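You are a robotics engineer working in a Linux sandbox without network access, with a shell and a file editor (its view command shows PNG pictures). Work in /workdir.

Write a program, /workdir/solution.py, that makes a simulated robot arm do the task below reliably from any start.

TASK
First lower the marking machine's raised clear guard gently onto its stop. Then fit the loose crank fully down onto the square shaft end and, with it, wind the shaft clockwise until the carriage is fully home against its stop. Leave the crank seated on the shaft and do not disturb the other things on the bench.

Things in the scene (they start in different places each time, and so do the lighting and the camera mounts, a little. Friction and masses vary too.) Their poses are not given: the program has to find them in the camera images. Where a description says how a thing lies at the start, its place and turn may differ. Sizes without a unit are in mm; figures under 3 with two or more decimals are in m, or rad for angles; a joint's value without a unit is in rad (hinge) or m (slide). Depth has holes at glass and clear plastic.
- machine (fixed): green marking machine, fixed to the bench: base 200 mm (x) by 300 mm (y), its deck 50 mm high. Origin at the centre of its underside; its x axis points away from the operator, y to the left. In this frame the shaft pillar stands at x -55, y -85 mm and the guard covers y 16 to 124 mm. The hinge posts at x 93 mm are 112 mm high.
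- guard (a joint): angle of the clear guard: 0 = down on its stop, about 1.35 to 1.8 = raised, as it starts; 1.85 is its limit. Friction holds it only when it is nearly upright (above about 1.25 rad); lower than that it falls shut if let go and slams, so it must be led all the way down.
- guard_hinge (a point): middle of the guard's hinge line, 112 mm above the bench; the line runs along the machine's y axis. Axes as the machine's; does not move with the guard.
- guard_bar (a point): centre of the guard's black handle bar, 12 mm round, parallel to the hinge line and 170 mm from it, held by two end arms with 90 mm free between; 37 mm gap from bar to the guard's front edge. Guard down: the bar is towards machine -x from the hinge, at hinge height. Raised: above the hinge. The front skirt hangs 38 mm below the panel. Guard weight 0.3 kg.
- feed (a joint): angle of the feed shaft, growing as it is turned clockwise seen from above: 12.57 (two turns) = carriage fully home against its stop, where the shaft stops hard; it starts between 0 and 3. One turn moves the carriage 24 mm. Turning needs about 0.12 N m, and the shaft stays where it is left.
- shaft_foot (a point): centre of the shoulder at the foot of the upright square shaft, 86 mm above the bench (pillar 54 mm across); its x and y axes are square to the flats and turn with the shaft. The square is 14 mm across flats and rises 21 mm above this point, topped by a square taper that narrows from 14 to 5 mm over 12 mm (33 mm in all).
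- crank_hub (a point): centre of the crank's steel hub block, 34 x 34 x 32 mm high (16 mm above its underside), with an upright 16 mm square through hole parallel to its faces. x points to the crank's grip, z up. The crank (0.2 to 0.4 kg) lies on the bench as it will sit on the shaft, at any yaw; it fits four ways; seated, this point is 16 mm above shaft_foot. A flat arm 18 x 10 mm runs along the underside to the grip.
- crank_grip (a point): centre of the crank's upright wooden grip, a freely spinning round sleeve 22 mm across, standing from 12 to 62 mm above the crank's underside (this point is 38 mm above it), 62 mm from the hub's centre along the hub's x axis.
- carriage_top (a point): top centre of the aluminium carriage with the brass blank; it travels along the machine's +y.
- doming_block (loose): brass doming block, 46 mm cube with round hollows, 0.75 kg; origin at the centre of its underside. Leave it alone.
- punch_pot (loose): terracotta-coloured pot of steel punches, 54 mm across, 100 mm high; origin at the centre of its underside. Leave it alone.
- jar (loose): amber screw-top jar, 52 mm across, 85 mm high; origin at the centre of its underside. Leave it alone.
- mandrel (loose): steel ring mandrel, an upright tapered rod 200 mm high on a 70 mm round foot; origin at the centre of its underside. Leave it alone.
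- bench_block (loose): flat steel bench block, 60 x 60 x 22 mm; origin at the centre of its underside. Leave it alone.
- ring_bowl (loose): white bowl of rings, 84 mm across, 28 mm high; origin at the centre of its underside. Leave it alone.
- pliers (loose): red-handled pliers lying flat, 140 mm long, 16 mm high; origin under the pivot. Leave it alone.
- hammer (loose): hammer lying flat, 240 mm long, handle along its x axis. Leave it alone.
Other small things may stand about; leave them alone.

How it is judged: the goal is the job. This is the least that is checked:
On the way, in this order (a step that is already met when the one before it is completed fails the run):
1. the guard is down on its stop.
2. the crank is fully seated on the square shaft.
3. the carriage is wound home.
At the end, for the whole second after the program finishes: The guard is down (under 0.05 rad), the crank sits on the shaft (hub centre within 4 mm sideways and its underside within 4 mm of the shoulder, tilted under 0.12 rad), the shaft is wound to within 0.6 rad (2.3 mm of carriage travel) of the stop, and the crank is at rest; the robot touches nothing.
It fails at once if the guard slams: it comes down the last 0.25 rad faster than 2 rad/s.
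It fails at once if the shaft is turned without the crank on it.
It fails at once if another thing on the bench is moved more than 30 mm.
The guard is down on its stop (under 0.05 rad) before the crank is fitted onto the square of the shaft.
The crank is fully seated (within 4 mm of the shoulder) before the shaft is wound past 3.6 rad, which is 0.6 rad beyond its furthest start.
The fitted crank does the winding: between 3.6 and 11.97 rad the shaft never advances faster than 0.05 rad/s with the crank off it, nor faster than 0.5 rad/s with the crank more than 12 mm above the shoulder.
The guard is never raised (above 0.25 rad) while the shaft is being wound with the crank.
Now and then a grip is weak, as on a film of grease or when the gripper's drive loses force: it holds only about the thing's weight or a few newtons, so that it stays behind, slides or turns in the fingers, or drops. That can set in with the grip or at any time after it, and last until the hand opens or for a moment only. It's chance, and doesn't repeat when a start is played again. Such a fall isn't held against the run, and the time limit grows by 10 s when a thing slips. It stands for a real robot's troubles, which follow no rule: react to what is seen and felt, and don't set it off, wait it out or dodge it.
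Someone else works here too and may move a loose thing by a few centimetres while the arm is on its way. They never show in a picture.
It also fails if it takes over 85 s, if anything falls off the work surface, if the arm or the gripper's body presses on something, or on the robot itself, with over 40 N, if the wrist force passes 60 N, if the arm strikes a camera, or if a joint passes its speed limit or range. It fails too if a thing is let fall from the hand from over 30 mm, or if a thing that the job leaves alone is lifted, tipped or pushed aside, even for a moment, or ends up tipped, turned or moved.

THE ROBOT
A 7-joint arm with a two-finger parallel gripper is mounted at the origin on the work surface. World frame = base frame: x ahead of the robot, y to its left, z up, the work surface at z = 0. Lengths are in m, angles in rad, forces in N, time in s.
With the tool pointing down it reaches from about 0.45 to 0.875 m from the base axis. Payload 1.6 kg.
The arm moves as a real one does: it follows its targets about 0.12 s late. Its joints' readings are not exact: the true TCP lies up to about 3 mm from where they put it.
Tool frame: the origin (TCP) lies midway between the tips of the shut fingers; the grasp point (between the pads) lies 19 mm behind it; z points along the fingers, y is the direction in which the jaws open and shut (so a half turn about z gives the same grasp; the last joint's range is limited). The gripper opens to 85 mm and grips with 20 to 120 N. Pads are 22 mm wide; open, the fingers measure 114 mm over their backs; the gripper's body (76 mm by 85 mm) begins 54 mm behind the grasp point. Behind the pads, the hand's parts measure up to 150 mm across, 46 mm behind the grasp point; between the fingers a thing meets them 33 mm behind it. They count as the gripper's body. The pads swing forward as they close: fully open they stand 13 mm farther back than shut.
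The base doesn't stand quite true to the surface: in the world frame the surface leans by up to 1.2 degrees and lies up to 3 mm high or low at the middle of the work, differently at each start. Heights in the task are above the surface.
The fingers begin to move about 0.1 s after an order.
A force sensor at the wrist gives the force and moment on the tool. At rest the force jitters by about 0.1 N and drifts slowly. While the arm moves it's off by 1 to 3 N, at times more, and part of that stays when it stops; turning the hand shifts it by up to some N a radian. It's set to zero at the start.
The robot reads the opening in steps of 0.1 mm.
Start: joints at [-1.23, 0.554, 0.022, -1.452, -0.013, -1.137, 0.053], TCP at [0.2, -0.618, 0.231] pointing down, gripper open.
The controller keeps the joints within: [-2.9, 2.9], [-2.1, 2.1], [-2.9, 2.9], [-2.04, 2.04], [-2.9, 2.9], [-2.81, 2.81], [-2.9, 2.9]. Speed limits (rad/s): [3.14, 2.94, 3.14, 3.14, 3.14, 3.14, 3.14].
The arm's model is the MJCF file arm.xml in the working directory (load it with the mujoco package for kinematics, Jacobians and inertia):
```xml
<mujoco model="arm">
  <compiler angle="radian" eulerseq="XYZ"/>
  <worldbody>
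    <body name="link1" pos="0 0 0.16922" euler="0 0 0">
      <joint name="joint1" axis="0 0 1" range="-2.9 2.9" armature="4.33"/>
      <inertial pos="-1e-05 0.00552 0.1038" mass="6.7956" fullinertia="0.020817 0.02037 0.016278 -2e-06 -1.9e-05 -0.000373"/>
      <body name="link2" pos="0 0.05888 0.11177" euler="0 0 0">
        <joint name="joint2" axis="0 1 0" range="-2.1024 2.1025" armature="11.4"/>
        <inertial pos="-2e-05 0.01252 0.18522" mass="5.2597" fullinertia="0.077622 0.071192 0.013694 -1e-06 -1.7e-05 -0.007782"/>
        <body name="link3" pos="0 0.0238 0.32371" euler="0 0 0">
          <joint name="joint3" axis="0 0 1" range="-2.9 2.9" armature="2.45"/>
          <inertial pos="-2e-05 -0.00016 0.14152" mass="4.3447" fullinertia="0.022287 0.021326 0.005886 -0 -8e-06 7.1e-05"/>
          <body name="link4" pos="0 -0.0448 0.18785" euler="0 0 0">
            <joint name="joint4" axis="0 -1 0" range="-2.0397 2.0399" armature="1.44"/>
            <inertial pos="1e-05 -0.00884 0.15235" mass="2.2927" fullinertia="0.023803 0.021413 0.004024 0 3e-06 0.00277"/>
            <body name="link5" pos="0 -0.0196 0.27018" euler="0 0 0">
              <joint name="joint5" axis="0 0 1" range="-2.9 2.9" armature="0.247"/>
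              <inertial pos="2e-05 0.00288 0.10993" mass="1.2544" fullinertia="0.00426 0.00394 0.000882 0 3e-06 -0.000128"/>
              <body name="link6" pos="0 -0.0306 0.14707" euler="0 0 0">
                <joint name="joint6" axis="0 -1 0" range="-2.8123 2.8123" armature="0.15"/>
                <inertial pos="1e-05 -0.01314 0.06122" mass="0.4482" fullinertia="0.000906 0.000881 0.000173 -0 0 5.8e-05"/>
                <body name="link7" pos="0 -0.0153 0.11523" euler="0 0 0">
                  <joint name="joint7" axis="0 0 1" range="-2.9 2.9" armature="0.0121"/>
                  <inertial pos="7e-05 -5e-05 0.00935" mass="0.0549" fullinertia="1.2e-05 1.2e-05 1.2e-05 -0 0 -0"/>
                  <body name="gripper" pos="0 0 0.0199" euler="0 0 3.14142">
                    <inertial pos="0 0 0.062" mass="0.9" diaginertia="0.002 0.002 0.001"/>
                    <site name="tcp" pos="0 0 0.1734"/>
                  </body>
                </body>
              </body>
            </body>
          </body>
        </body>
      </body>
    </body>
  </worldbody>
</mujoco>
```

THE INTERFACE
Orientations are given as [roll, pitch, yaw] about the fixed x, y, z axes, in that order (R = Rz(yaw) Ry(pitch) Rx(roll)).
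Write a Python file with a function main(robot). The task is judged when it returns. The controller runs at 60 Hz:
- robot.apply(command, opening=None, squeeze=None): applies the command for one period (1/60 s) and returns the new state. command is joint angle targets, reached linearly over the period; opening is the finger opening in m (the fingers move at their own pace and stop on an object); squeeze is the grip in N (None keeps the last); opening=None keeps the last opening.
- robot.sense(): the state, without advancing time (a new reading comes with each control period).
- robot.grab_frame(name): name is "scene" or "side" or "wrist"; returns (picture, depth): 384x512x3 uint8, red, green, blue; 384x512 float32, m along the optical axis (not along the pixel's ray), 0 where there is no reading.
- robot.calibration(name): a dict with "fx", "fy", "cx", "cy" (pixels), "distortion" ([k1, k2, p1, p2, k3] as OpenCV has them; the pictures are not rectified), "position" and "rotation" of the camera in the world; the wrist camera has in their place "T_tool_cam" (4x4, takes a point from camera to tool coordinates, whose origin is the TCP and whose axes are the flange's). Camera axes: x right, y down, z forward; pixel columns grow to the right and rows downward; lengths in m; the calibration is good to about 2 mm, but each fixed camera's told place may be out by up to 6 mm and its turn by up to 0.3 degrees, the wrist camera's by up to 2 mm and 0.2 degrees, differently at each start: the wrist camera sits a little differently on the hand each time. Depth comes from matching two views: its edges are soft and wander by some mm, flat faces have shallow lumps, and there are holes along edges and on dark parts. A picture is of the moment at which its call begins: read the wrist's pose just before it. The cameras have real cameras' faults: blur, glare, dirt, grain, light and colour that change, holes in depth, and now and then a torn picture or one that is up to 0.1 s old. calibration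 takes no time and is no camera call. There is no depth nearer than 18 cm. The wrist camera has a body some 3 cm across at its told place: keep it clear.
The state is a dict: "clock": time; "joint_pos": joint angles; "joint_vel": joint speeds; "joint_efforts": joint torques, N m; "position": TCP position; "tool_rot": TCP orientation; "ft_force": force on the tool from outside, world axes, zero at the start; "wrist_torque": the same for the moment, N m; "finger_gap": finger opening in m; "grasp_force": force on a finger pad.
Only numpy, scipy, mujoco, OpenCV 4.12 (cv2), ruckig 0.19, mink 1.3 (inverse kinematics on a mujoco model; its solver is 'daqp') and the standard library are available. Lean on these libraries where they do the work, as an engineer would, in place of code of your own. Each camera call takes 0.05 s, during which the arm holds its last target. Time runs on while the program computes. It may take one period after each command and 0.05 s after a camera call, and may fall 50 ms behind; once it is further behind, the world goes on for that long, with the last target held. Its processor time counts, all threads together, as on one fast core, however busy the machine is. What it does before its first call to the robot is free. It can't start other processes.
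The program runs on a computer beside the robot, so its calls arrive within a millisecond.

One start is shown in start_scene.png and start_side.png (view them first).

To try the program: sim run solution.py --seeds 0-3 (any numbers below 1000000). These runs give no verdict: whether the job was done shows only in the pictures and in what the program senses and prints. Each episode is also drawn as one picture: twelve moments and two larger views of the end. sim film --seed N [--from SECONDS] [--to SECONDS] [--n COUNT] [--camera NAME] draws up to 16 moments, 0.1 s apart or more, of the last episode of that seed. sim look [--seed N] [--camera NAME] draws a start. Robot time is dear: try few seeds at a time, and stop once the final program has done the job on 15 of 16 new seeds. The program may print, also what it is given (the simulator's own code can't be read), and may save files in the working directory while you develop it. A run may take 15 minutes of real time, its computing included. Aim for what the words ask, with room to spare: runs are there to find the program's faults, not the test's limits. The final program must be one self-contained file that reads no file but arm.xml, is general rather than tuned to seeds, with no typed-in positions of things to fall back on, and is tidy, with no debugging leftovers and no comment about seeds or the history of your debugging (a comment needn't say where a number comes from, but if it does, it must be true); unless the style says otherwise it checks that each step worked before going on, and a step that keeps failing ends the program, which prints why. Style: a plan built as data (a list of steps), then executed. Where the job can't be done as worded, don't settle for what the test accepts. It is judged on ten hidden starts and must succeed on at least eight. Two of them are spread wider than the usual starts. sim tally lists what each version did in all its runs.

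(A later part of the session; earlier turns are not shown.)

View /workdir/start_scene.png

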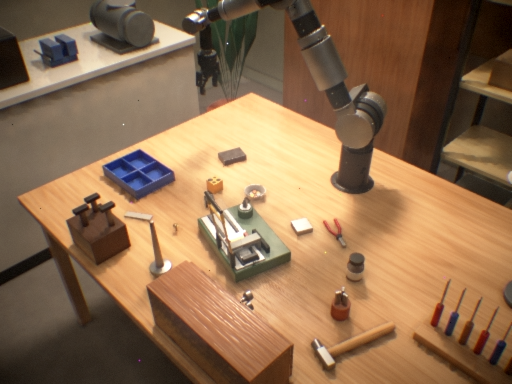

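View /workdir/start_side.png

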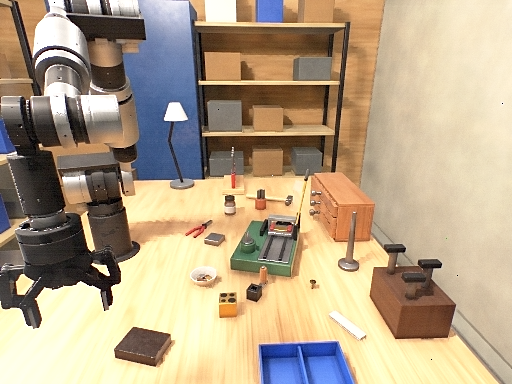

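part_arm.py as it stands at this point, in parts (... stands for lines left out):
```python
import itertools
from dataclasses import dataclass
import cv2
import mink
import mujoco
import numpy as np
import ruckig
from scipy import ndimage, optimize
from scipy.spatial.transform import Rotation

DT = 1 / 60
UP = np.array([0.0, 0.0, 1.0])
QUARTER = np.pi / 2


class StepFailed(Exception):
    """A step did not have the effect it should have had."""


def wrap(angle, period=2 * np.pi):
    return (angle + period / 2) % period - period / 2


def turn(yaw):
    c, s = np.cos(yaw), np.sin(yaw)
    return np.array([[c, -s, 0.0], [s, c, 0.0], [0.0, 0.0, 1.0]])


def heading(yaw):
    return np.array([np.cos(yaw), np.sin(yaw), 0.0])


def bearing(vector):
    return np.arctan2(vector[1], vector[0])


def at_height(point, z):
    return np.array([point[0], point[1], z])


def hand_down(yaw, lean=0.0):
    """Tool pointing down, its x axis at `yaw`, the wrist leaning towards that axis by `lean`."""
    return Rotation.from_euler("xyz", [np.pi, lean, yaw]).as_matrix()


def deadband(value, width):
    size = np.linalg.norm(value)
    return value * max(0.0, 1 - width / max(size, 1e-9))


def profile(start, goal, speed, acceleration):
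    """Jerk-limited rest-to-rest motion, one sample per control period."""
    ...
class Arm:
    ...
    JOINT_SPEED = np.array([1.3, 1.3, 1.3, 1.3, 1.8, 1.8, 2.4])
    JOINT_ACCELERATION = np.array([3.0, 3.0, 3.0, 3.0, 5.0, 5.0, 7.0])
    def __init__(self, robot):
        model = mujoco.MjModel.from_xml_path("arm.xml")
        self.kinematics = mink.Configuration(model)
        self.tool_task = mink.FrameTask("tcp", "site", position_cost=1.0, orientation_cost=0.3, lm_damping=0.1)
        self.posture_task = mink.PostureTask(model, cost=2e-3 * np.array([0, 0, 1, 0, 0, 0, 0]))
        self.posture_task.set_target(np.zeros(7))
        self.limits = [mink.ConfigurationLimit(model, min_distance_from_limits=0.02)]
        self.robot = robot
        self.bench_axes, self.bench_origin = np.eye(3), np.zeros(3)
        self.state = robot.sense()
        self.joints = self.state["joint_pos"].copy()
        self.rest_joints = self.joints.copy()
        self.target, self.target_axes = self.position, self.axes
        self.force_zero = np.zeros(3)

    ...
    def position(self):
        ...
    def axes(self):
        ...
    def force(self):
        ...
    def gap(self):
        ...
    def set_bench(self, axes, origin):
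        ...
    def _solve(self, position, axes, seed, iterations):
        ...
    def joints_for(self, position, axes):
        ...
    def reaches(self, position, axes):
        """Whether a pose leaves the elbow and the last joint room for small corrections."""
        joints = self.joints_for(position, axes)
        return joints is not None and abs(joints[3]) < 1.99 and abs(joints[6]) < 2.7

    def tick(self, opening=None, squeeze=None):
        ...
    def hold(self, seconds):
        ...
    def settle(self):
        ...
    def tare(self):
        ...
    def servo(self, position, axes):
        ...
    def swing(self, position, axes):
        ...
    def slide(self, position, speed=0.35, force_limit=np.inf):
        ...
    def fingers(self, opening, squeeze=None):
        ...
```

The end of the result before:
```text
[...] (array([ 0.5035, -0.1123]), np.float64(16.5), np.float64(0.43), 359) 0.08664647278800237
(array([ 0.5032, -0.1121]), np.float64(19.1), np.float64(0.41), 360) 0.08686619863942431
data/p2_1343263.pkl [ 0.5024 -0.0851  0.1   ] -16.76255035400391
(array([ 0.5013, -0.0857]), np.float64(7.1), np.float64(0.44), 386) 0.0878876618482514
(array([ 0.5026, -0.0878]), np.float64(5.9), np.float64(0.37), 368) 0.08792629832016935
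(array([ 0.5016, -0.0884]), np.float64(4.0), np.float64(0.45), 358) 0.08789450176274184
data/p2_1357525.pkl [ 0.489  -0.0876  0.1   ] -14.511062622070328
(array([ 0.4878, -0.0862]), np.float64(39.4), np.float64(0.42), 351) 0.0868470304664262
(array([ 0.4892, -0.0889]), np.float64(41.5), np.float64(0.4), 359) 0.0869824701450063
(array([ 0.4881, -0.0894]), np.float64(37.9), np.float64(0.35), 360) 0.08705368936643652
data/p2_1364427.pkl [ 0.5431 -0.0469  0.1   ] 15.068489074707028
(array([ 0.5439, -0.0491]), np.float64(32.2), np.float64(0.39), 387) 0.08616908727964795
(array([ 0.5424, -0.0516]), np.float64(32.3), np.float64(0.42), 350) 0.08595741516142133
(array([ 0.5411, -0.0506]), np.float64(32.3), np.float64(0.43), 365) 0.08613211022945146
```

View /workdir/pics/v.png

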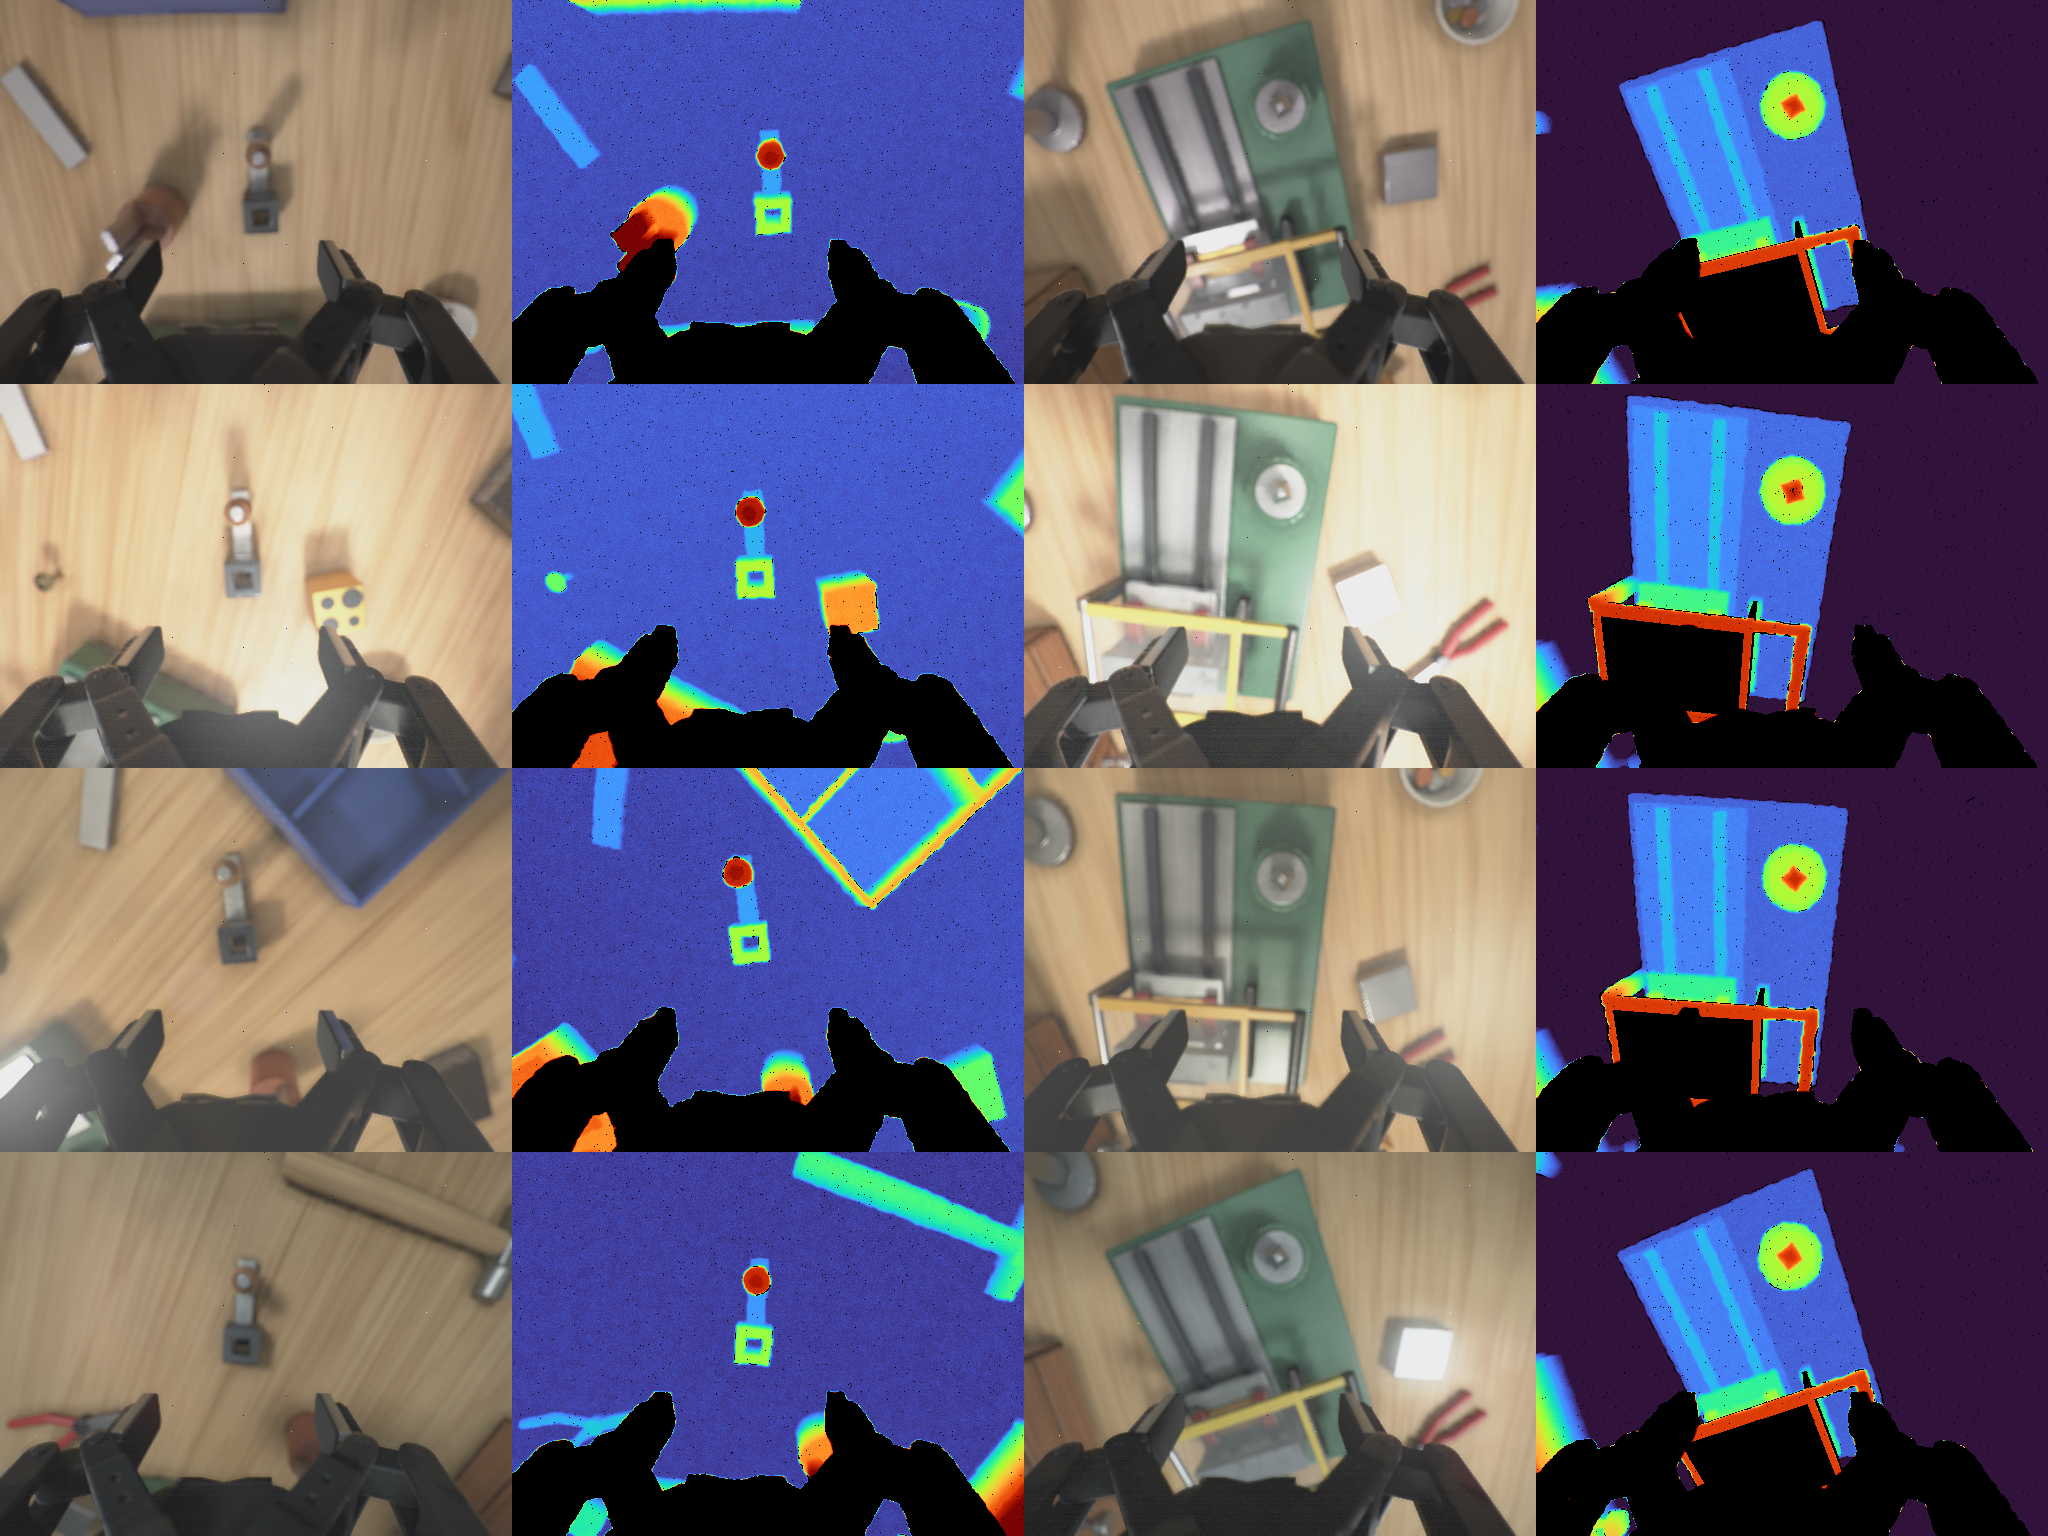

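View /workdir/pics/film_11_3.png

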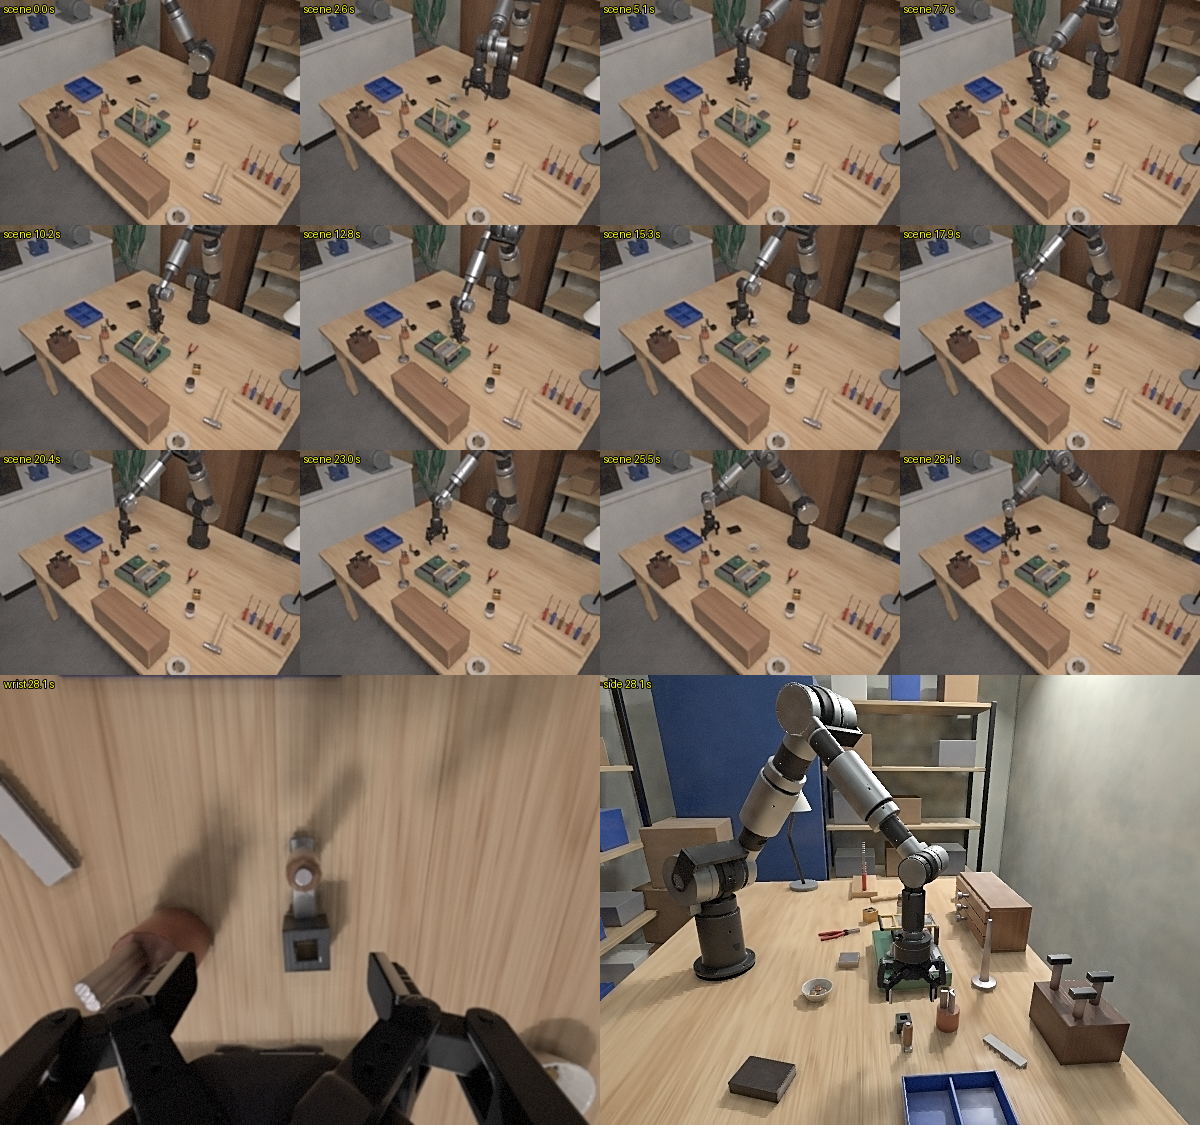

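```bash
cd /workdir; python3 - <<'E'
s=open('part_arm.py').read()
s=s.replace('''QUARTER = np.pi / 2
''','''QUARTER = np.pi / 2

# The machine, in its own frame.
BASE_SIZE = np.array([0.200, 0.300])
DECK_HEIGHT = 0.050
HINGE = np.array([0.093, 0.070, 0.112])
BAR_RADIUS = 0.170
BAR_WIDTH = 0.012
SHAFT_FOOT = np.array([-0.055, -0.085, 0.086])
SHAFT_LENGTH = 0.033
FULL_FEED = 4 * np.pi
LEAST_FEED = FULL_FEED - 3.0

# The crank, from the centre of the hub's underside.
HUB_WIDTH = 0.034
HUB_HEIGHT = 0.032
THROW = 0.062
SLEEVE_WIDTH = 0.022
SLEEVE_TOP = 0.062
PLAY = np.arcsin(16 / 14 / np.sqrt(2)) - np.pi / 4  # how far the hole turns on the square before it drives

# The hand, and where it takes hold.
PAD_DEPTH = 0.019
HUB_HOLD = np.array([0.003, 0.0, 0.023])
SLEEVE_HOLD = np.array([THROW, 0.0, 0.049])
HUB_OPENING = 0.048
SLEEVE_OPENING = 0.040
FULL_OPENING = 0.085

# Height maps of the bench.
CELL = 0.002
MAP_CORNER = np.array([0.20, -0.70])
MAP_SHAPE = (400, 700)
''')
s=s.replace('''leaves the elbow and the last joint room''','leaves the elbow room').replace("abs(joints[3]) < 1.99 and abs(joints[6]) < 2.7","abs(joints[3]) < 1.995")
s=s.replace("min_distance_from_limits=0.02)]","min_distance_from_limits=0.02)]").replace('''        self.kinematics = mink''','''        model.jnt_range[6] = -2.85, 2.85
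        self.kinematics = mink''')
head='''"""Lower the marking machine's guard, fit the crank on its shaft and wind the carriage home.

The job is the list PLAN at the end of this file. Everything is measured with the wrist camera.
"""
'''
open('solution.py','w').write(head+s)
E
cat >> solution.py <<'E'

    def holds(self, width):
        return abs(self.gap - width) < 0.004


def tcp_for(hold, axes):
    """Where the TCP is when the grasp point is at `hold`."""
    return hold + PAD_DEPTH * axes[:, 2]


# ---------------------------------------------------------------- seeing


@dataclass
class View:
    points: np.ndarray  # in the bench frame
    colours: np.ndarray
    blind: np.ndarray  # mask of the pixels without depth


@dataclass
class Pose:
    origin: np.ndarray
    axes: np.ndarray

    @property
    def yaw(self):
        return bearing(self.axes[:, 0])

    def place(self, local):
        return self.origin + np.asarray(local) @ self.axes.T

    def local(self, points):
        return (points - self.origin) @ self.axes


class Camera:
    def __init__(self, arm):
        self.arm = arm
        told = arm.robot.calibration("wrist")
        self.matrix = np.array([[told["fx"], 0, told["cx"]], [0, told["fy"], told["cy"]], [0, 0, 1]])
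        self.distortion = np.array(told["distortion"])
        mount = np.array(told["T_tool_cam"])
        self.mount = Pose(mount[:3, 3], mount[:3, :3])
        pixels = np.stack(np.meshgrid(np.arange(512.0), np.arange(384.0)), axis=-1)
        rays = cv2.undistortPoints(pixels.reshape(-1, 1, 2), self.matrix, self.distortion)
        self.rays = np.dstack([rays.reshape(pixels.shape), np.ones(pixels.shape[:2])])

    def look(self, wait=0.3):
        """Take a picture at rest. Points at depth edges are unreliable and left out."""
        self.arm.hold(wait)
        tool = Pose(self.arm.position, self.arm.axes)
        picture, depth = self.arm.robot.grab_frame("wrist")
        depth = cv2.medianBlur(depth, 3)
        sound = (depth > 0) & (cv2.morphologyEx(depth, cv2.MORPH_GRADIENT, disc(3)) < 0.015)
        points = tool.place(self.mount.place(self.rays[sound] * depth[sound, None]))
        return View(points, picture[sound], depth == 0)

    def tcp_to_stand_at(self, point, axes):
        return point - axes @ self.mount.origin

    def pixels(self, tool_points):
        return cv2.projectPoints(self.mount.local(tool_points), np.zeros(3), np.zeros(3),
                                 self.matrix, self.distortion)[0][:, 0]


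def disc(size):
    return cv2.getStructuringElement(cv2.MORPH_ELLIPSE, (size, size))


def distance_from(centre, points):
    """Distances as seen from above."""
    return np.linalg.norm(points[..., :2] - centre[:2], axis=-1)


def height_map(points):
    """Greatest height in each cell, -1 where nothing was seen."""
    cells = np.rint((points[:, :2] - MAP_CORNER) / CELL).astype(int)
    inside = ((cells >= 0) & (cells < MAP_SHAPE)).all(axis=1)
    heights = np.full(MAP_SHAPE, -1, np.float32)
    np.maximum.at(heights, tuple(cells[inside].T), points[inside, 2].astype(np.float32))
    return np.where(heights == -1, cv2.dilate(heights, np.ones((3, 3))), heights)


def skyline(points):
    """A thinned set of the top points of whatever stands on the bench."""
    heights = cv2.medianBlur(height_map(points), 3)[::2, ::2]
    standing = heights > 0.006
    return np.column_stack([MAP_CORNER + 2 * CELL * np.argwhere(standing), heights[standing]])


def find_bench(points):
    low = points[np.abs(points[:, 2]) < 0.03][::15]
    terms = np.column_stack([low[:, :2], np.ones(len(low))])
    flat = np.ones(len(low), bool)
    for tolerance in (0.01, 0.005, 0.003, 0.002, 0.002):
        plane = np.linalg.lstsq(terms[flat], low[flat, 2], rcond=None)[0]
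        flat = np.abs(terms @ plane - low[:, 2]) < tolerance
    lean = Rotation.align_vectors([[-plane[0], -plane[1], 1.0]], [UP])[0]
    return Pose(plane[2] * UP, lean.as_matrix())


def find_machine(points, colours):
    """The rectangle at deck height that has most green in it."""
    level = (points[:, 2] > DECK_HEIGHT - 0.007) & (points[:, 2] < DECK_HEIGHT + 0.03)
    red, green, blue = colours.T
    deck = cv2.morphologyEx((height_map(points[level]) > 0).astype(np.uint8), cv2.MORPH_OPEN, disc(5))
    labels = cv2.connectedComponents(deck)[1]
    painted = height_map(points[level & (green > 1.08 * red) & (green > 0.9 * blue)]) > 0
    votes = np.bincount(labels[painted & (labels > 0)], minlength=1)
    if votes.max() < 200:
        raise StepFailed("no green machine in sight")
    centre, size, angle = cv2.minAreaRect(np.argwhere(labels == votes.argmax()).astype(np.float32))
    if np.abs(np.sort(size) * CELL - BASE_SIZE).max() > 0.025:
        raise StepFailed("the green deck is not of the machine's size")
    yaw = wrap(np.radians(angle) + QUARTER * (size[0] > size[1]), np.pi)
    return Pose(at_height(MAP_CORNER + CELL * np.array(centre), 0.0), turn(yaw))


def find_guard_angle(points, machine):
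    x, y, z = (machine.local(points) - HINGE).T
    angles = np.arctan2(z - BAR_WIDTH / 2, -x)
    on_arc = np.abs(np.hypot(x, z - BAR_WIDTH / 2) - BAR_RADIUS) < 0.012
    bar = on_arc & (np.abs(y) < 0.045) & (angles > -0.08) & (angles < 1.95)
    if bar.sum() < 30:
        raise StepFailed("the guard's bar is not in sight")
    return np.median(angles[bar])


def find_shaft(points, expected):
    """Foot of the shaft and the fourfold moment of its outline, whose phase is four times the yaw of a flat."""
    square = points[(distance_from(expected, points) < 0.024) & (points[:, 2] > expected[2] + 0.016)]
    if not 100 < len(square) < 700:
        raise StepFailed("the shaft's square is not in sight")
    centre = square.mean(axis=0)
    spokes = (square - centre) @ [1, 1j, 0]
    shoulder = np.median(points[np.abs(distance_from(centre, points) - 0.0165) < 0.0025, 2])
    return at_height(centre, shoulder), -np.sum(spokes ** 4) / np.sum(np.abs(spokes) ** 4)


def spot_crank(points, support):
    """Rough pose of a crank standing on a surface of height `support`, or None: a template on the height map."""
    heights = height_map(points) - support
    seen = heights > -0.5
    steps = np.arange(-0.04, 0.1, 2 * CELL)
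    x, y = (grid.ravel() for grid in np.meshgrid(steps, steps))
    hub, sleeve = np.maximum(np.abs(x), np.abs(y)), np.hypot(x - THROW, y)
    hub_top = np.abs(heights - HUB_HEIGHT) < 0.006
    template = [
        ((hub > 0.010) & (hub < 0.014), hub_top),
        ((hub > 0.023) & (hub < 0.029), seen & (heights < 0.018)),
        ((x > 0.023) & (x < 0.042) & (np.abs(y) < 0.005), np.abs(heights - 0.011) < 0.006),
        (sleeve < 0.008, np.abs(heights - SLEEVE_TOP) < 0.01),
        ((sleeve > 0.017) & (sleeve < 0.021), heights < 0.04),
    ]
    cells = 2 * np.argwhere(cv2.blur(hub_top.astype(np.float32), (15, 15))[::2, ::2] > 0.4)
    if len(cells) == 0:
        return None
    yaws = np.radians(np.arange(0, 360, 5))
    scores = np.ones((len(yaws), len(cells)))
    stride = [MAP_SHAPE[1], 1]
    for score, yaw in zip(scores, yaws):
        offsets = np.rint(np.column_stack([x, y]) @ turn(yaw)[:2, :2].T / CELL).astype(int) @ stride
        for region, fits in template:
            score *= 0.1 + 0.9 * fits.take((cells @ stride)[:, None] + offsets[region], mode="clip").mean(axis=1)
    best_yaw, best_cell = np.unravel_index(scores.argmax(), scores.shape)
    if scores.max() < 0.15:
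        return None
    return Pose(at_height(MAP_CORNER + CELL * cells[best_cell], support), turn(yaws[best_yaw]))


def find_sleeve(points, hub):
    """Top centre of the sleeve of an upright crank whose hub stands at about `hub`."""
    top = points[(np.abs(distance_from(hub, points) - THROW) < 0.02)
                 & (np.abs(points[:, 2] - hub[2] - SLEEVE_TOP - 0.008) < 0.014)]
    if len(top) < 60:
        raise StepFailed("the crank's grip is not in sight")
    return top[distance_from(np.median(top, axis=0), top) < 0.016].mean(axis=0)


def measure_crank(points, rough):
    """Exact pose of an upright crank from the tops of its hub and sleeve."""
    sleeve = find_sleeve(points[distance_from(rough.place(SLEEVE_HOLD), points) < 0.022], rough.origin)
    axes = turn(bearing(sleeve - rough.origin))
    local = (points - rough.origin) @ axes
    top = local[(np.abs(local[:, :2]).max(axis=1) < 0.026) & (np.abs(local[:, 2] - HUB_HEIGHT) < 0.007)]
    if len(top) < 300:
        raise StepFailed("the crank's hub is not in sight")
    middle = np.percentile(top, [3, 97], axis=0).mean(axis=0)
    hub = rough.origin + axes @ at_height(middle, np.median(top[:, 2]) - HUB_HEIGHT)
    if abs(distance_from(hub, sleeve) - THROW) > 0.005:
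        raise StepFailed("the crank does not stand upright")
    return Pose(hub, turn(bearing(sleeve - hub)))


def box_distance(points, low, high):
    return np.linalg.norm(np.maximum(np.maximum(np.subtract(low, points), points - high), 0), axis=-1)


def hand_clearance(obstacles, tcp, axes, opening):
    """Least distance from the obstacles to the hand and its camera as it comes straight down to a pose."""
    jaw = opening / 2
    # Each box: least and greatest x, half width along the jaws, nearest and farthest distance behind the TCP.
    boxes = [(-0.011, 0.011, jaw + 0.015, 0.0, 0.04), (-0.014, 0.014, jaw + 0.026, 0.04, 0.05),
             (-0.02, 0.02, jaw + 0.036, 0.05, 0.07), (-0.02, 0.02, 0.066, 0.07, 0.085),
             (-0.02, 0.02, 0.07, 0.085, 0.12), (-0.038, 0.038, 0.043, 0.073, 0.3), (0.0, 0.095, 0.03, 0.12, 0.17)]
    near = obstacles[(distance_from(tcp, obstacles) < 0.17) & (obstacles[:, 2] > tcp[2] - 0.01)]
    local = np.vstack([(near - tcp - rise * UP) @ axes for rise in (0.0, 0.04)])
    return min(box_distance(local, [back, -half, -far], [front, half, -close]).min(initial=1.0)
               for back, front, half, close, far in boxes)


def crank_footprint_distance(points, crank):
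    return box_distance(crank.local(points)[:, :2], [-HUB_WIDTH / 2, -HUB_WIDTH / 2],
                        [THROW + SLEEVE_WIDTH / 2, HUB_WIDTH / 2])


# ---------------------------------------------------------------- the job


class Job:
    """What is known of the bench, and the actions and checks that the plan is made of."""

    def __init__(self, robot):
        self.arm = Arm(robot)
        self.camera = Camera(self.arm)
        self.machine = None
        self.obstacles = None
        self.guard_angle = None
        self.shaft = None
        self.crank = None
        self.neighbours = None  # the obstacles seen from close by around the crank
        self.lean = 0.0  # of the hand that holds the hub
        self.wound = 0.0  # clockwise turn of the crank since it was fitted

    # Getting about

    def travel(self, tcp, axes, margin=0.025):
        """Go to a pose over the top of everything near the way."""
        arm = self.arm
        ends = np.array([arm.target, tcp])
        way = zip(np.linspace(*np.hypot(ends[:, 0], ends[:, 1]), 8), np.linspace(*bearing(ends.T), 8))
        gaps = np.min([distance_from(radius * heading(angle), self.obstacles) for radius, angle in way], axis=0)
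        height = self.obstacles[gaps < 0.11, 2].max(initial=0.0) + margin
        arm.slide(at_height(arm.target, max(height, arm.target[2])))
        arm.swing(at_height(tcp, max(height, tcp[2])), axes)
        arm.slide(tcp)

    def look_down_on(self, point, yaw, distance):
        """A view from straight above a point, or from as near to that as the arm safely gets."""
        axes = hand_down(yaw)
        tcp = self.camera.tcp_to_stand_at(point + distance * UP, axes)
        for rise, shift in itertools.product((0.0, 0.04, 0.08), np.arange(0.0, 0.2, 0.01)):
            stand = tcp + shift * heading(bearing(tcp)) + rise * UP
            if self.arm.reaches(stand, axes) and hand_clearance(self.obstacles, stand, axes, FULL_OPENING) > 0.012:
                self.travel(stand, axes)
                return self.camera.look()
        raise StepFailed("there is no place to look from")

    def close_in(self, tcp, opening, squeeze, creep):
        """Come down on a thing, feeling the way for the last `creep`, and shut the fingers."""
        arm = self.arm
        if abs(arm.gap - opening) > 0.002:
            arm.fingers(opening)
        arm.tare()
        if not (arm.slide(tcp + creep * UP, 0.2, force_limit=12) and arm.slide(tcp, 0.035, force_limit=7)):
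            raise StepFailed("the fingers met something on the way down")
        arm.hold(0.05)
        arm.fingers(0.0, squeeze)

    def let_go(self, rise=0.07):
        self.arm.fingers(max(self.arm.gap + 0.016, 0.03) if self.arm.gap < 0.038 else self.arm.gap)
        self.arm.slide(self.arm.target + rise * UP)

    def back_off(self):
        self.let_go(max(0.0, 0.19 - self.arm.target[2]))

    # The survey

    def scan(self):
        views = []
        self.arm.tick(FULL_OPENING)
        if self.machine is not None:
            self.arm.slide(at_height(self.arm.target, 0.35))
        for direction in (-0.5, 0.55, 0.05):
            self.arm.swing(0.58 * heading(direction) + 0.35 * UP, hand_down(direction))
            views.append(self.camera.look())
        return np.vstack([view.points for view in views]), np.vstack([view.colours for view in views])

    def survey(self):
        points, colours = self.scan()
        bench = find_bench(points)
        self.arm.set_bench(bench.axes, bench.origin)
        points = bench.local(points)
        self.machine = find_machine(points, colours)
        self.guard_angle = find_guard_angle(points, self.machine)
        self.obstacles = skyline(points)
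        self.crank = spot_crank(points, 0.0)

    def check_crank_seen(self):
        if self.crank is None:
            raise StepFailed("no crank in sight")

    # The guard

    def bar_direction(self, angle):
        return self.machine.axes @ [-np.cos(angle), 0.0, np.sin(angle)]

    def bar_at(self, angle):
        return self.machine.place(HINGE) + BAR_RADIUS * self.bar_direction(angle)

    def grip_bar(self):
        arm = self.arm
        for lean in np.arange(0.0, 0.41, 0.05):
            axes = self.machine.axes @ Rotation.from_euler("y", lean).as_matrix() @ hand_down(-QUARTER)
            if arm.reaches(tcp_for(self.bar_at(-0.03), axes), axes):
                break
        else:
            raise StepFailed("the guard's stop is out of reach")
        tcp = tcp_for(self.bar_at(self.guard_angle), axes) + 0.002 * UP
        arm.tick(0.045)
        self.travel(tcp + 0.06 * UP, axes)
        arm.settle()
        self.close_in(tcp, 0.045, 30, creep=0.022)
        if not arm.holds(BAR_WIDTH):
            raise StepFailed("the fingers missed the guard's bar")

    def lower_guard(self):
        """Lead the bar along its arc, yielding across it, until the stop is felt."""
        arm = self.arm
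        if not arm.holds(BAR_WIDTH):
            if self.guard_angle < 0.04:
                return
            self.grip_bar()
        offset = arm.target - self.bar_at(self.guard_angle)
        speed = 0.0
        for _ in range(round(12 / DT)):
            if arm.gap < BAR_WIDTH / 2:
                raise StepFailed("the guard's bar slipped out of the fingers")
            opening = self.bar_direction(self.guard_angle + QUARTER)
            resistance = arm.force @ opening
            if (self.guard_angle < 0.08 and resistance > 5.5) or self.guard_angle < -0.1:
                arm.servo(arm.position + 0.0005 * UP, arm.target_axes)
                self.let_go()
                return
            wanted = np.clip(2.5 * (self.guard_angle - 0.02), 0.06, 0.55) * (np.linalg.norm(arm.force) < 20)
            speed += np.clip(wanted - speed, -3 * DT, 1.2 * DT)
            self.guard_angle -= speed * DT
            offset = offset + 0.0006 * DT * deadband(arm.force - resistance * opening, 3.0)
            arm.servo(self.bar_at(self.guard_angle) + offset, arm.target_axes)
        raise StepFailed("the guard is stuck")

    def look_at_guard(self):
        """After a miss or a slip: see where the guard is. One that is still held is not let go."""
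        if not self.arm.holds(BAR_WIDTH):
            self.let_go(max(0.0, 0.35 - self.arm.target[2]))
            view = self.look_down_on(self.machine.place(HINGE - [0.05, 0, 0]), self.machine.yaw - QUARTER, 0.39)
            self.guard_angle = find_guard_angle(view.points, self.machine)

    def check_guard_down(self):
        self.arm.tick(FULL_OPENING)
        self.arm.slide(self.arm.target + self.machine.axes @ [0.0, 0.04, 0.03])
        self.guard_angle = find_guard_angle(self.camera.look().points, self.machine)
        if self.guard_angle > 0.04:
            raise StepFailed(f"the guard is still {self.guard_angle:.2f} rad open")
        over_machine = box_distance(self.machine.local(self.obstacles)[:, :2], [-0.1, -0.01], [0.16, 0.15]) == 0
        self.obstacles[over_machine, 2] = np.minimum(self.obstacles[over_machine, 2], HINGE[2] + BAR_WIDTH / 2)

    # The shaft

    def measure_shaft(self):
        """Two views with the hand turned half round: their mean is free of the error in the camera's mount,
        and their difference corrects that mount."""
        expected = self.machine.place(SHAFT_FOOT)
        feet, moments = [], []
        for side in (-QUARTER, QUARTER):
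            views = [self.look_down_on(expected, bearing(expected) + side, 0.23), self.camera.look(0.05)]
            found = [find_shaft(view.points, expected) for view in views]
            feet.append(np.mean([foot for foot, _ in found], axis=0))
            moments += [moment for _, moment in found]
        if abs(np.mean(moments)) < 0.2 or np.linalg.norm(feet[0] - feet[1]) > 0.01:
            raise StepFailed("the views of the shaft disagree")
        self.shaft = Pose(np.mean(feet, axis=0), turn(np.angle(np.mean(moments)) / 4))
        self.camera.mount.origin = self.camera.mount.origin + (self.shaft.origin - feet[1]) @ self.arm.axes

    def check_shaft_plausible(self):
        if np.linalg.norm(self.shaft.origin - self.machine.place(SHAFT_FOOT)) > 0.012:
            raise StepFailed("the shaft is not where the machine has it")

    # Fetching the crank

    def inspect_crank(self):
        """Measure the crank and its surroundings from close above, following it if it has been moved."""
        self.arm.tick(FULL_OPENING)
        for _ in range(3):
            before = self.crank
            view = self.look_down_on(before.place([THROW / 2, 0, 0]), before.yaw, 0.31)
            rough = spot_crank(view.points, before.origin[2])
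            if rough is None:
                raise StepFailed("the crank is not standing where it was")
            self.crank = rough
            if distance_from(before.place(SLEEVE_HOLD), rough.place(SLEEVE_HOLD)) < 0.03:
                break
        self.crank = measure_crank(view.points, self.crank)
        standing = skyline(view.points)
        self.neighbours = standing[crank_footprint_distance(standing, self.crank) > 0.008]

    @staticmethod
    def hub_grasp(crank, lean):
        """Jaws across the hub, with the crank's arm on the camera's side, where it can be watched."""
        axes = hand_down(crank.yaw, lean)
        return tcp_for(crank.place(HUB_HOLD), axes), axes

    def seat_for(self, lean):
        """Of the four ways to seat the crank, the reachable one that turns the wrist least, or None."""
        direction = bearing(self.shaft.origin)
        twist_now = wrap(self.crank.yaw - bearing(self.crank.origin))
        twists = wrap(self.shaft.yaw + QUARTER * np.arange(4) - direction)
        for twist in sorted(twists[np.abs(twists) < 2.7], key=lambda twist: abs(twist - twist_now)):
            seat = Pose(self.shaft.origin, turn(direction + twist))
            if self.arm.reaches(*self.hub_grasp(seat, lean)):
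                return seat
        return None

    def choose_lean(self, crank, room):
        """The least lean that keeps the hand clear at the crank and reaches both it and the shaft, or None."""
        for lean in (0.0, 0.08, -0.08, 0.16, -0.16, -0.25, -0.35):
            grasp = self.hub_grasp(crank, lean)
            if (hand_clearance(self.neighbours, *grasp, HUB_OPENING) > room
                    and self.arm.reaches(*grasp) and self.seat_for(lean) is not None):
                return lean
        return None

    def check_room_to_grip(self):
        self.lean = self.choose_lean(self.crank, 0.006)
        if self.lean is None:
            raise StepFailed("there is no room to grip the hub")

    def grip_hub(self):
        arm = self.arm
        tcp, axes = self.hub_grasp(self.crank, self.lean)
        arm.tick(HUB_OPENING)
        self.travel(tcp + 0.125 * UP, axes)
        latest = measure_crank(self.camera.look().points, self.crank)
        if distance_from(self.crank.origin, latest.origin) > 0.003 or abs(wrap(latest.yaw - self.crank.yaw)) > 0.08:
            raise StepFailed("the crank has been moved")
        self.close_in(tcp, HUB_OPENING, 100, creep=0.03)

    def check_hub_held(self):
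        if not self.arm.holds(HUB_WIDTH):
            raise StepFailed("the hub is not between the fingers")

    def lift_crank(self):
        self.arm.slide(self.arm.target + 0.07 * UP, 0.15)

    def check_crank_level(self):
        self.check_hub_held()
        self.camera.look()

    def carry_crank(self):
        tcp, axes = self.hub_grasp(self.seat_for(self.lean), self.lean)
        self.travel(tcp + (SHAFT_LENGTH + 0.06) * UP, axes, margin=0.06)

    def fit_crank(self):
        """Press the hub down the shaft, yielding sideways to the taper and rocking it if it sticks."""
        arm = self.arm
        seated, axes = self.hub_grasp(self.seat_for(self.lean), self.lean)
        arm.tare()
        if not arm.slide(seated + (SHAFT_LENGTH + 0.003) * UP, 0.1, force_limit=8):
            raise StepFailed("the crank met something above the shaft")
        rocking = 0.0
        for _ in range(round(7 / DT)):
            self.check_hub_held()
            force, left = arm.force, arm.position[2] - seated[2]
            if (left < 0.003 and force[2] > 7) or left < -0.003:
                arm.servo(at_height(arm.target, arm.position[2]), axes)
                return
            rocking += DT * (force[2] > 7 or abs(np.sin(6 * rocking)) > 0.06)
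            speed = (0.016 if left > 0.005 else 0.006) * np.clip(1 - force[2] / 12, -1, 1)
            sideways = 0.0012 * deadband(at_height(force, 0.0), 1.5)
            arm.servo(arm.target + DT * (sideways - speed * UP), turn(0.07 * np.sin(6 * rocking)) @ axes)
        raise StepFailed(f"the crank stuck {1000 * left:.0f} mm above the shoulder")

    def check_crank_seated(self):
        """Let go and look: the hub's top must be at its seated height, and the sleeve on its circle."""
        self.let_go()
        foot = self.shaft.origin
        self.obstacles = np.vstack([self.obstacles, foot + SLEEVE_TOP * UP])
        self.arm.tick(FULL_OPENING)
        self.travel(foot - 0.03 * heading(bearing(foot)) + 0.135 * UP, hand_down(bearing(foot), 0.1))
        points = self.camera.look().points
        rough = Pose(foot, turn(bearing(find_sleeve(points, foot) - foot)))
        crank = measure_crank(points, rough)
        if distance_from(foot, crank.origin) > 0.005 or crank.origin[2] - foot[2] > 0.003:
            raise StepFailed("the crank is not seated on the shaft")
        self.wound += wrap(self.fitted_yaw - self.wound - crank.yaw)
        self.crank = crank

    # Winding

    def sleeve_at(self, wound):
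        return self.shaft.origin + turn(self.fitted_yaw - wound) @ SLEEVE_HOLD

    def grip_sleeve(self):
        """The sleeve spins, so the hand keeps one attitude all the way round, leaning out as far as reach needs."""
        arm, outward = self.arm, bearing(self.shaft.origin)
        circle = [self.shaft.origin + turn(outward + np.pi + k * np.pi / 4) @ SLEEVE_HOLD for k in range(8)]
        for twist, lean in itertools.product((0.0, 0.6, -0.6), np.arange(0.0, 0.51, 0.05)):
            axes = hand_down(outward + twist, lean)
            if arm.reaches(tcp_for(circle[0] - 0.005 * heading(outward), axes), axes) and all(
                    hand_clearance(self.obstacles[self.obstacles[:, 2] > 0.16], tcp_for(hold, axes), axes,
                                   SLEEVE_OPENING) > 0.01 for hold in circle):
                break
        else:
            raise StepFailed("the hand cannot follow the crank's circle")
        tcp = tcp_for(self.sleeve_at(self.wound), axes)
        arm.tick(SLEEVE_OPENING)
        self.travel(tcp + 0.06 * UP, axes)
        arm.settle()
        self.close_in(tcp, SLEEVE_OPENING, 50, creep=0.034)

    def check_sleeve_held(self):
        if not self.arm.holds(SLEEVE_WIDTH):
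            raise StepFailed("the crank's grip is not between the fingers")

    def past_possible_stop(self):
        """Angle beyond the nearest place where the stop can be: there the flats are square to the machine."""
        stops = wrap(self.fitted_yaw - self.machine.yaw, QUARTER) + QUARTER * np.arange(10)
        beyond = self.wound - PLAY - stops[(stops > LEAST_FEED - 0.15) & (stops < FULL_FEED + 0.15)]
        return beyond[np.abs(beyond).argmin()]

    def wind(self):
        """Lead the sleeve round, yielding across its circle, until it resists."""
        arm = self.arm
        offset = arm.target - self.sleeve_at(self.wound)
        highest = offset[2] + 0.0015
        speed, force = 0.0, np.zeros(3)
        for _ in range(round(25 / DT)):
            self.check_sleeve_held()
            force += 0.4 * (arm.force - force)
            radial = heading(self.fitted_yaw - self.wound)
            if force @ np.cross(UP, radial) > 11 or np.linalg.norm(force) > 28:
                arm.slide(arm.position + 0.001 * np.cross(UP, radial))
                return
            if self.wound > FULL_FEED + 0.8:
                break
            wanted = np.clip(4 * (abs(self.past_possible_stop()) - 0.1), 0.25, 1.4)
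            speed += np.clip(wanted / max(1.0, abs(force @ radial) / 6) - speed, -6 * DT, 2.5 * DT)
            self.wound += speed * DT
            offset = offset + DT * (0.001 * deadband(force @ radial, 3.0) * radial + 0.0003 * deadband(force[2], 4.0) * UP)
            offset[2] = min(offset[2], highest)
            arm.servo(self.sleeve_at(self.wound) + offset, arm.target_axes)
        raise StepFailed("no stop was felt")

    def check_home(self):
        if abs(self.past_possible_stop()) > 0.3:
            raise StepFailed(f"the crank jammed after {self.wound:.1f} rad, which is not at the stop")


@dataclass(frozen=True)
class Step:
    name: str
    action: callable
    check: callable
    remedy: callable = None  # makes things fit for another try
    resume: str = None  # the step to go on from after a failure, if not this one


PLAN = [
    Step("survey the bench", Job.survey, Job.check_crank_seen),
    Step("lower the guard", Job.lower_guard, Job.check_guard_down, Job.look_at_guard),
    Step("measure the shaft", Job.measure_shaft, Job.check_shaft_plausible),
    Step("inspect the crank", Job.inspect_crank, Job.check_room_to_grip),
    Step("grip the hub", Job.grip_hub, Job.check_hub_held, Job.back_off, "inspect the crank"),
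    Step("lift the crank", Job.lift_crank, Job.check_crank_level, Job.back_off, "inspect the crank"),
    Step("carry the crank", Job.carry_crank, Job.check_crank_level, Job.back_off, "inspect the crank"),
    Step("fit the crank", Job.fit_crank, Job.check_crank_seated, Job.back_off, "inspect the crank"),
    Step("grip the sleeve", Job.grip_sleeve, Job.check_sleeve_held, Job.check_crank_seated),
    Step("wind the carriage home", Job.wind, Job.check_home, Job.check_crank_seated, "grip the sleeve"),
    Step("leave the crank", Job.check_home, Job.check_crank_seated),
]
TRIES = 3


def main(robot):
    job = Job(robot)
    names = [step.name for step in PLAN]
    failures = dict.fromkeys(names, 0)
    index = 0
    while index < len(PLAN):
        step = PLAN[index]
        try:
            step.action(job)
            step.check(job)
            index += 1
        except StepFailed as reason:
            failures[step.name] += 1
            print(f"Could not {step.name}: {reason}.")
            if failures[step.name] >= TRIES:
                return
            if step.remedy:
                step.remedy(job)
            index = names.index(step.resume or step.name)
    print("Done.")
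E
python3 - <<'E'
s=open('/workdir/solution.py').read()
s=s.replace('''        seated, axes = self.hub_grasp(self.seat_for(self.lean), self.lean)
''','''        seat = self.seat_for(self.lean)
        seated, axes = self.hub_grasp(seat, self.lean)
        self.fitted_yaw = seat.yaw + self.wound
''')
open('/workdir/solution.py','w').write(s)
E
cat > devtail.py <<'E'

# ---- dev wrapper
import pickle, time, traceback, dataclasses
_main=main
def main(robot):
    log=[];shots=[];tag=['']; J=[]; tl=[]
    class R:
        def __getattr__(s,n): return getattr(robot,n)
        def grab_frame(s,n):
            st=robot.sense(); f=robot.grab_frame(n); j=J[0]
            shots.append((tag[0],st,f[0],f[1],j.arm.bench_axes,j.arm.bench_origin,j.camera.mount.origin.copy(),j.lean)); return f
    t0=Arm.tick
    def tick(a,*x):
        t0(a,*x); log.append((tag[0],a.target,a.force_zero,a.state,J[0].wound))
    Arm.tick=tick
    def w(f):
        if f is None: return None
        def g(job):
            if not J: J.append(job)
            tag[0]=f.__name__; n=len(log)
            try: return f(job)
            finally:
                F=max([np.linalg.norm(l[3]['ft_force']) for l in log[n:]],default=0); x=''
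                nm=f.__name__
                if nm in('lower_guard','check_guard_down'): x='a=%.3f'%job.guard_angle
                if nm=='check_room_to_grip': x='lean=%s clr=%.0f rs=%.3f'%(job.lean,1e3*hand_clearance(job.neighbours,*job.hub_grasp(job.crank,job.lean or 0),HUB_OPENING),np.hypot(*job.shaft.origin[:2]))
                if nm=='fit_crank': x='off=%s'%np.round(1e3*(job.arm.position-job.hub_grasp(Pose(job.shaft.origin,turn(job.fitted_yaw)),job.lean)[0]),1)
                if nm=='check_crank_seated': x='d=%s'%np.round(1e3*(job.crank.origin-job.shaft.origin),1)
                if nm=='wind': x='w=%.2f past=%.2f'%(job.wound,job.past_possible_stop())
                if len(log)>n or x: tl.append('%s@%.1f F%.0f %s'%(nm,job.arm.state['clock'],F,x))
        return g
    for i,s in enumerate(PLAN): PLAN[i]=dataclasses.replace(s,action=w(s.action),check=w(s.check),remedy=w(s.remedy))
    if 'hook' in globals(): hook(tl)
    try: _main(R())
    except Exception: print(traceback.format_exc()[-900:])
    finally:
        name='data/r_%d.pkl'%int(CAL[1]['position'][0]*1e6) if 0 else 'data/r_%d.pkl'%(int(time.time()*1e3)%10**8)
        print(' | '.join(tl)); print(name)
        j=J[0]; pickle.dump((shots,log,dict(K=j.camera.matrix,D=j.camera.distortion,Rm=j.camera.mount.axes,rays=j.camera.rays.astype('f4'),machine=j.machine and vars(j.machine),shaft=j.shaft and vars(j.shaft))),open(name,'wb'))
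E
cat > dev.sh <<'E'
#!/bin/bash
cat solution.py devtail.py $2 > dev.py; sim run dev.py --seeds $1 | sed 's/peaks (forces.*limit)://' | grep -v '^  printed'
E
chmod +x dev.sh; df -h . | tail -1; ./dev.sh 0-1
```

```text
/dev/vda        252G  1.9G   80G   3% /
seed 0: ran (54.98 s, 0.17 s of it while the program computed)
   {'wrist_N': 14.93, 'joint_speed': 0.73}
    Could not lift the crank: the hub is not between the fingers.
    Done.
    survey@4.5 F5  | lower_guard@13.8 F16 a=-0.003 | check_guard_down@14.6 F2 a=0.004 | measure_shaft@18.1 F4  | inspect_crank@19.9 F4  | check_room_to_grip@19.9 F0 lean=0.0 clr=9 rs=0.509 | grip_hub@23.4 F23  | lift_crank@24.1 F5  | back_off@25.4 F3  | inspect_crank@26.2 F2  | check_room_to_grip@26.2 F0 lean=0.0 clr=9 rs=0.509 | grip_hub@29.6 F23  | lift_crank@30.4 F6  | check_crank_level@30.7 F3  | carry_crank@32.3 F5  | check_crank_level@32.6 F4  | fit_crank@36.5 F10 off=[ 0.  -0.1 -0.7] | check_crank_seated@39.1 F10 d=[ 1.1  0.8 -0.6] | grip_sleeve@42.3 F4  | wind@51.6 F16 w=10.14 past=0.17 | check_crank_seated@53.5 F10 d=[ 1.1  0.8 -0.6]
    data/r_16633084.pkl
seed 1: ran (50.6 s, 0.17 s of it while the program computed)
   {'wrist_N': 15.75, 'joint_speed': 0.73}
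    Done.
    survey@4.5 F6  | lower_guard@13.6 F17 a=-0.028 | check_guard_down@14.4 F2 a=-0.004 | measure_shaft@17.9 F4  | inspect_crank@19.5 F6  | check_room_to_grip@19.5 F0 lean=0.0 clr=62 rs=0.545 | grip_hub@22.9 F23  | lift_crank@23.7 F7  | check_crank_level@24.0 F4  | carry_crank@25.9 F6  | check_crank_level@26.1 F4  | fit_crank@30.0 F8 off=[ 0.1  0.1 -0.2] | check_crank_seated@32.4 F7 d=[ 0.1 -0.1 -0.5] | grip_sleeve@35.5 F3  | wind@47.3 F15 w=11.61 past=0.17 | check_crank_seated@49.1 F10 d=[ 1.1  0.3 -0.4]
    data/r_16618692.pkl
seed 0 drawn, picture: /workdir/pics/film_13_0.png
seed 1 drawn, picture: /workdir/pics/film_13_1.png
2 run
```

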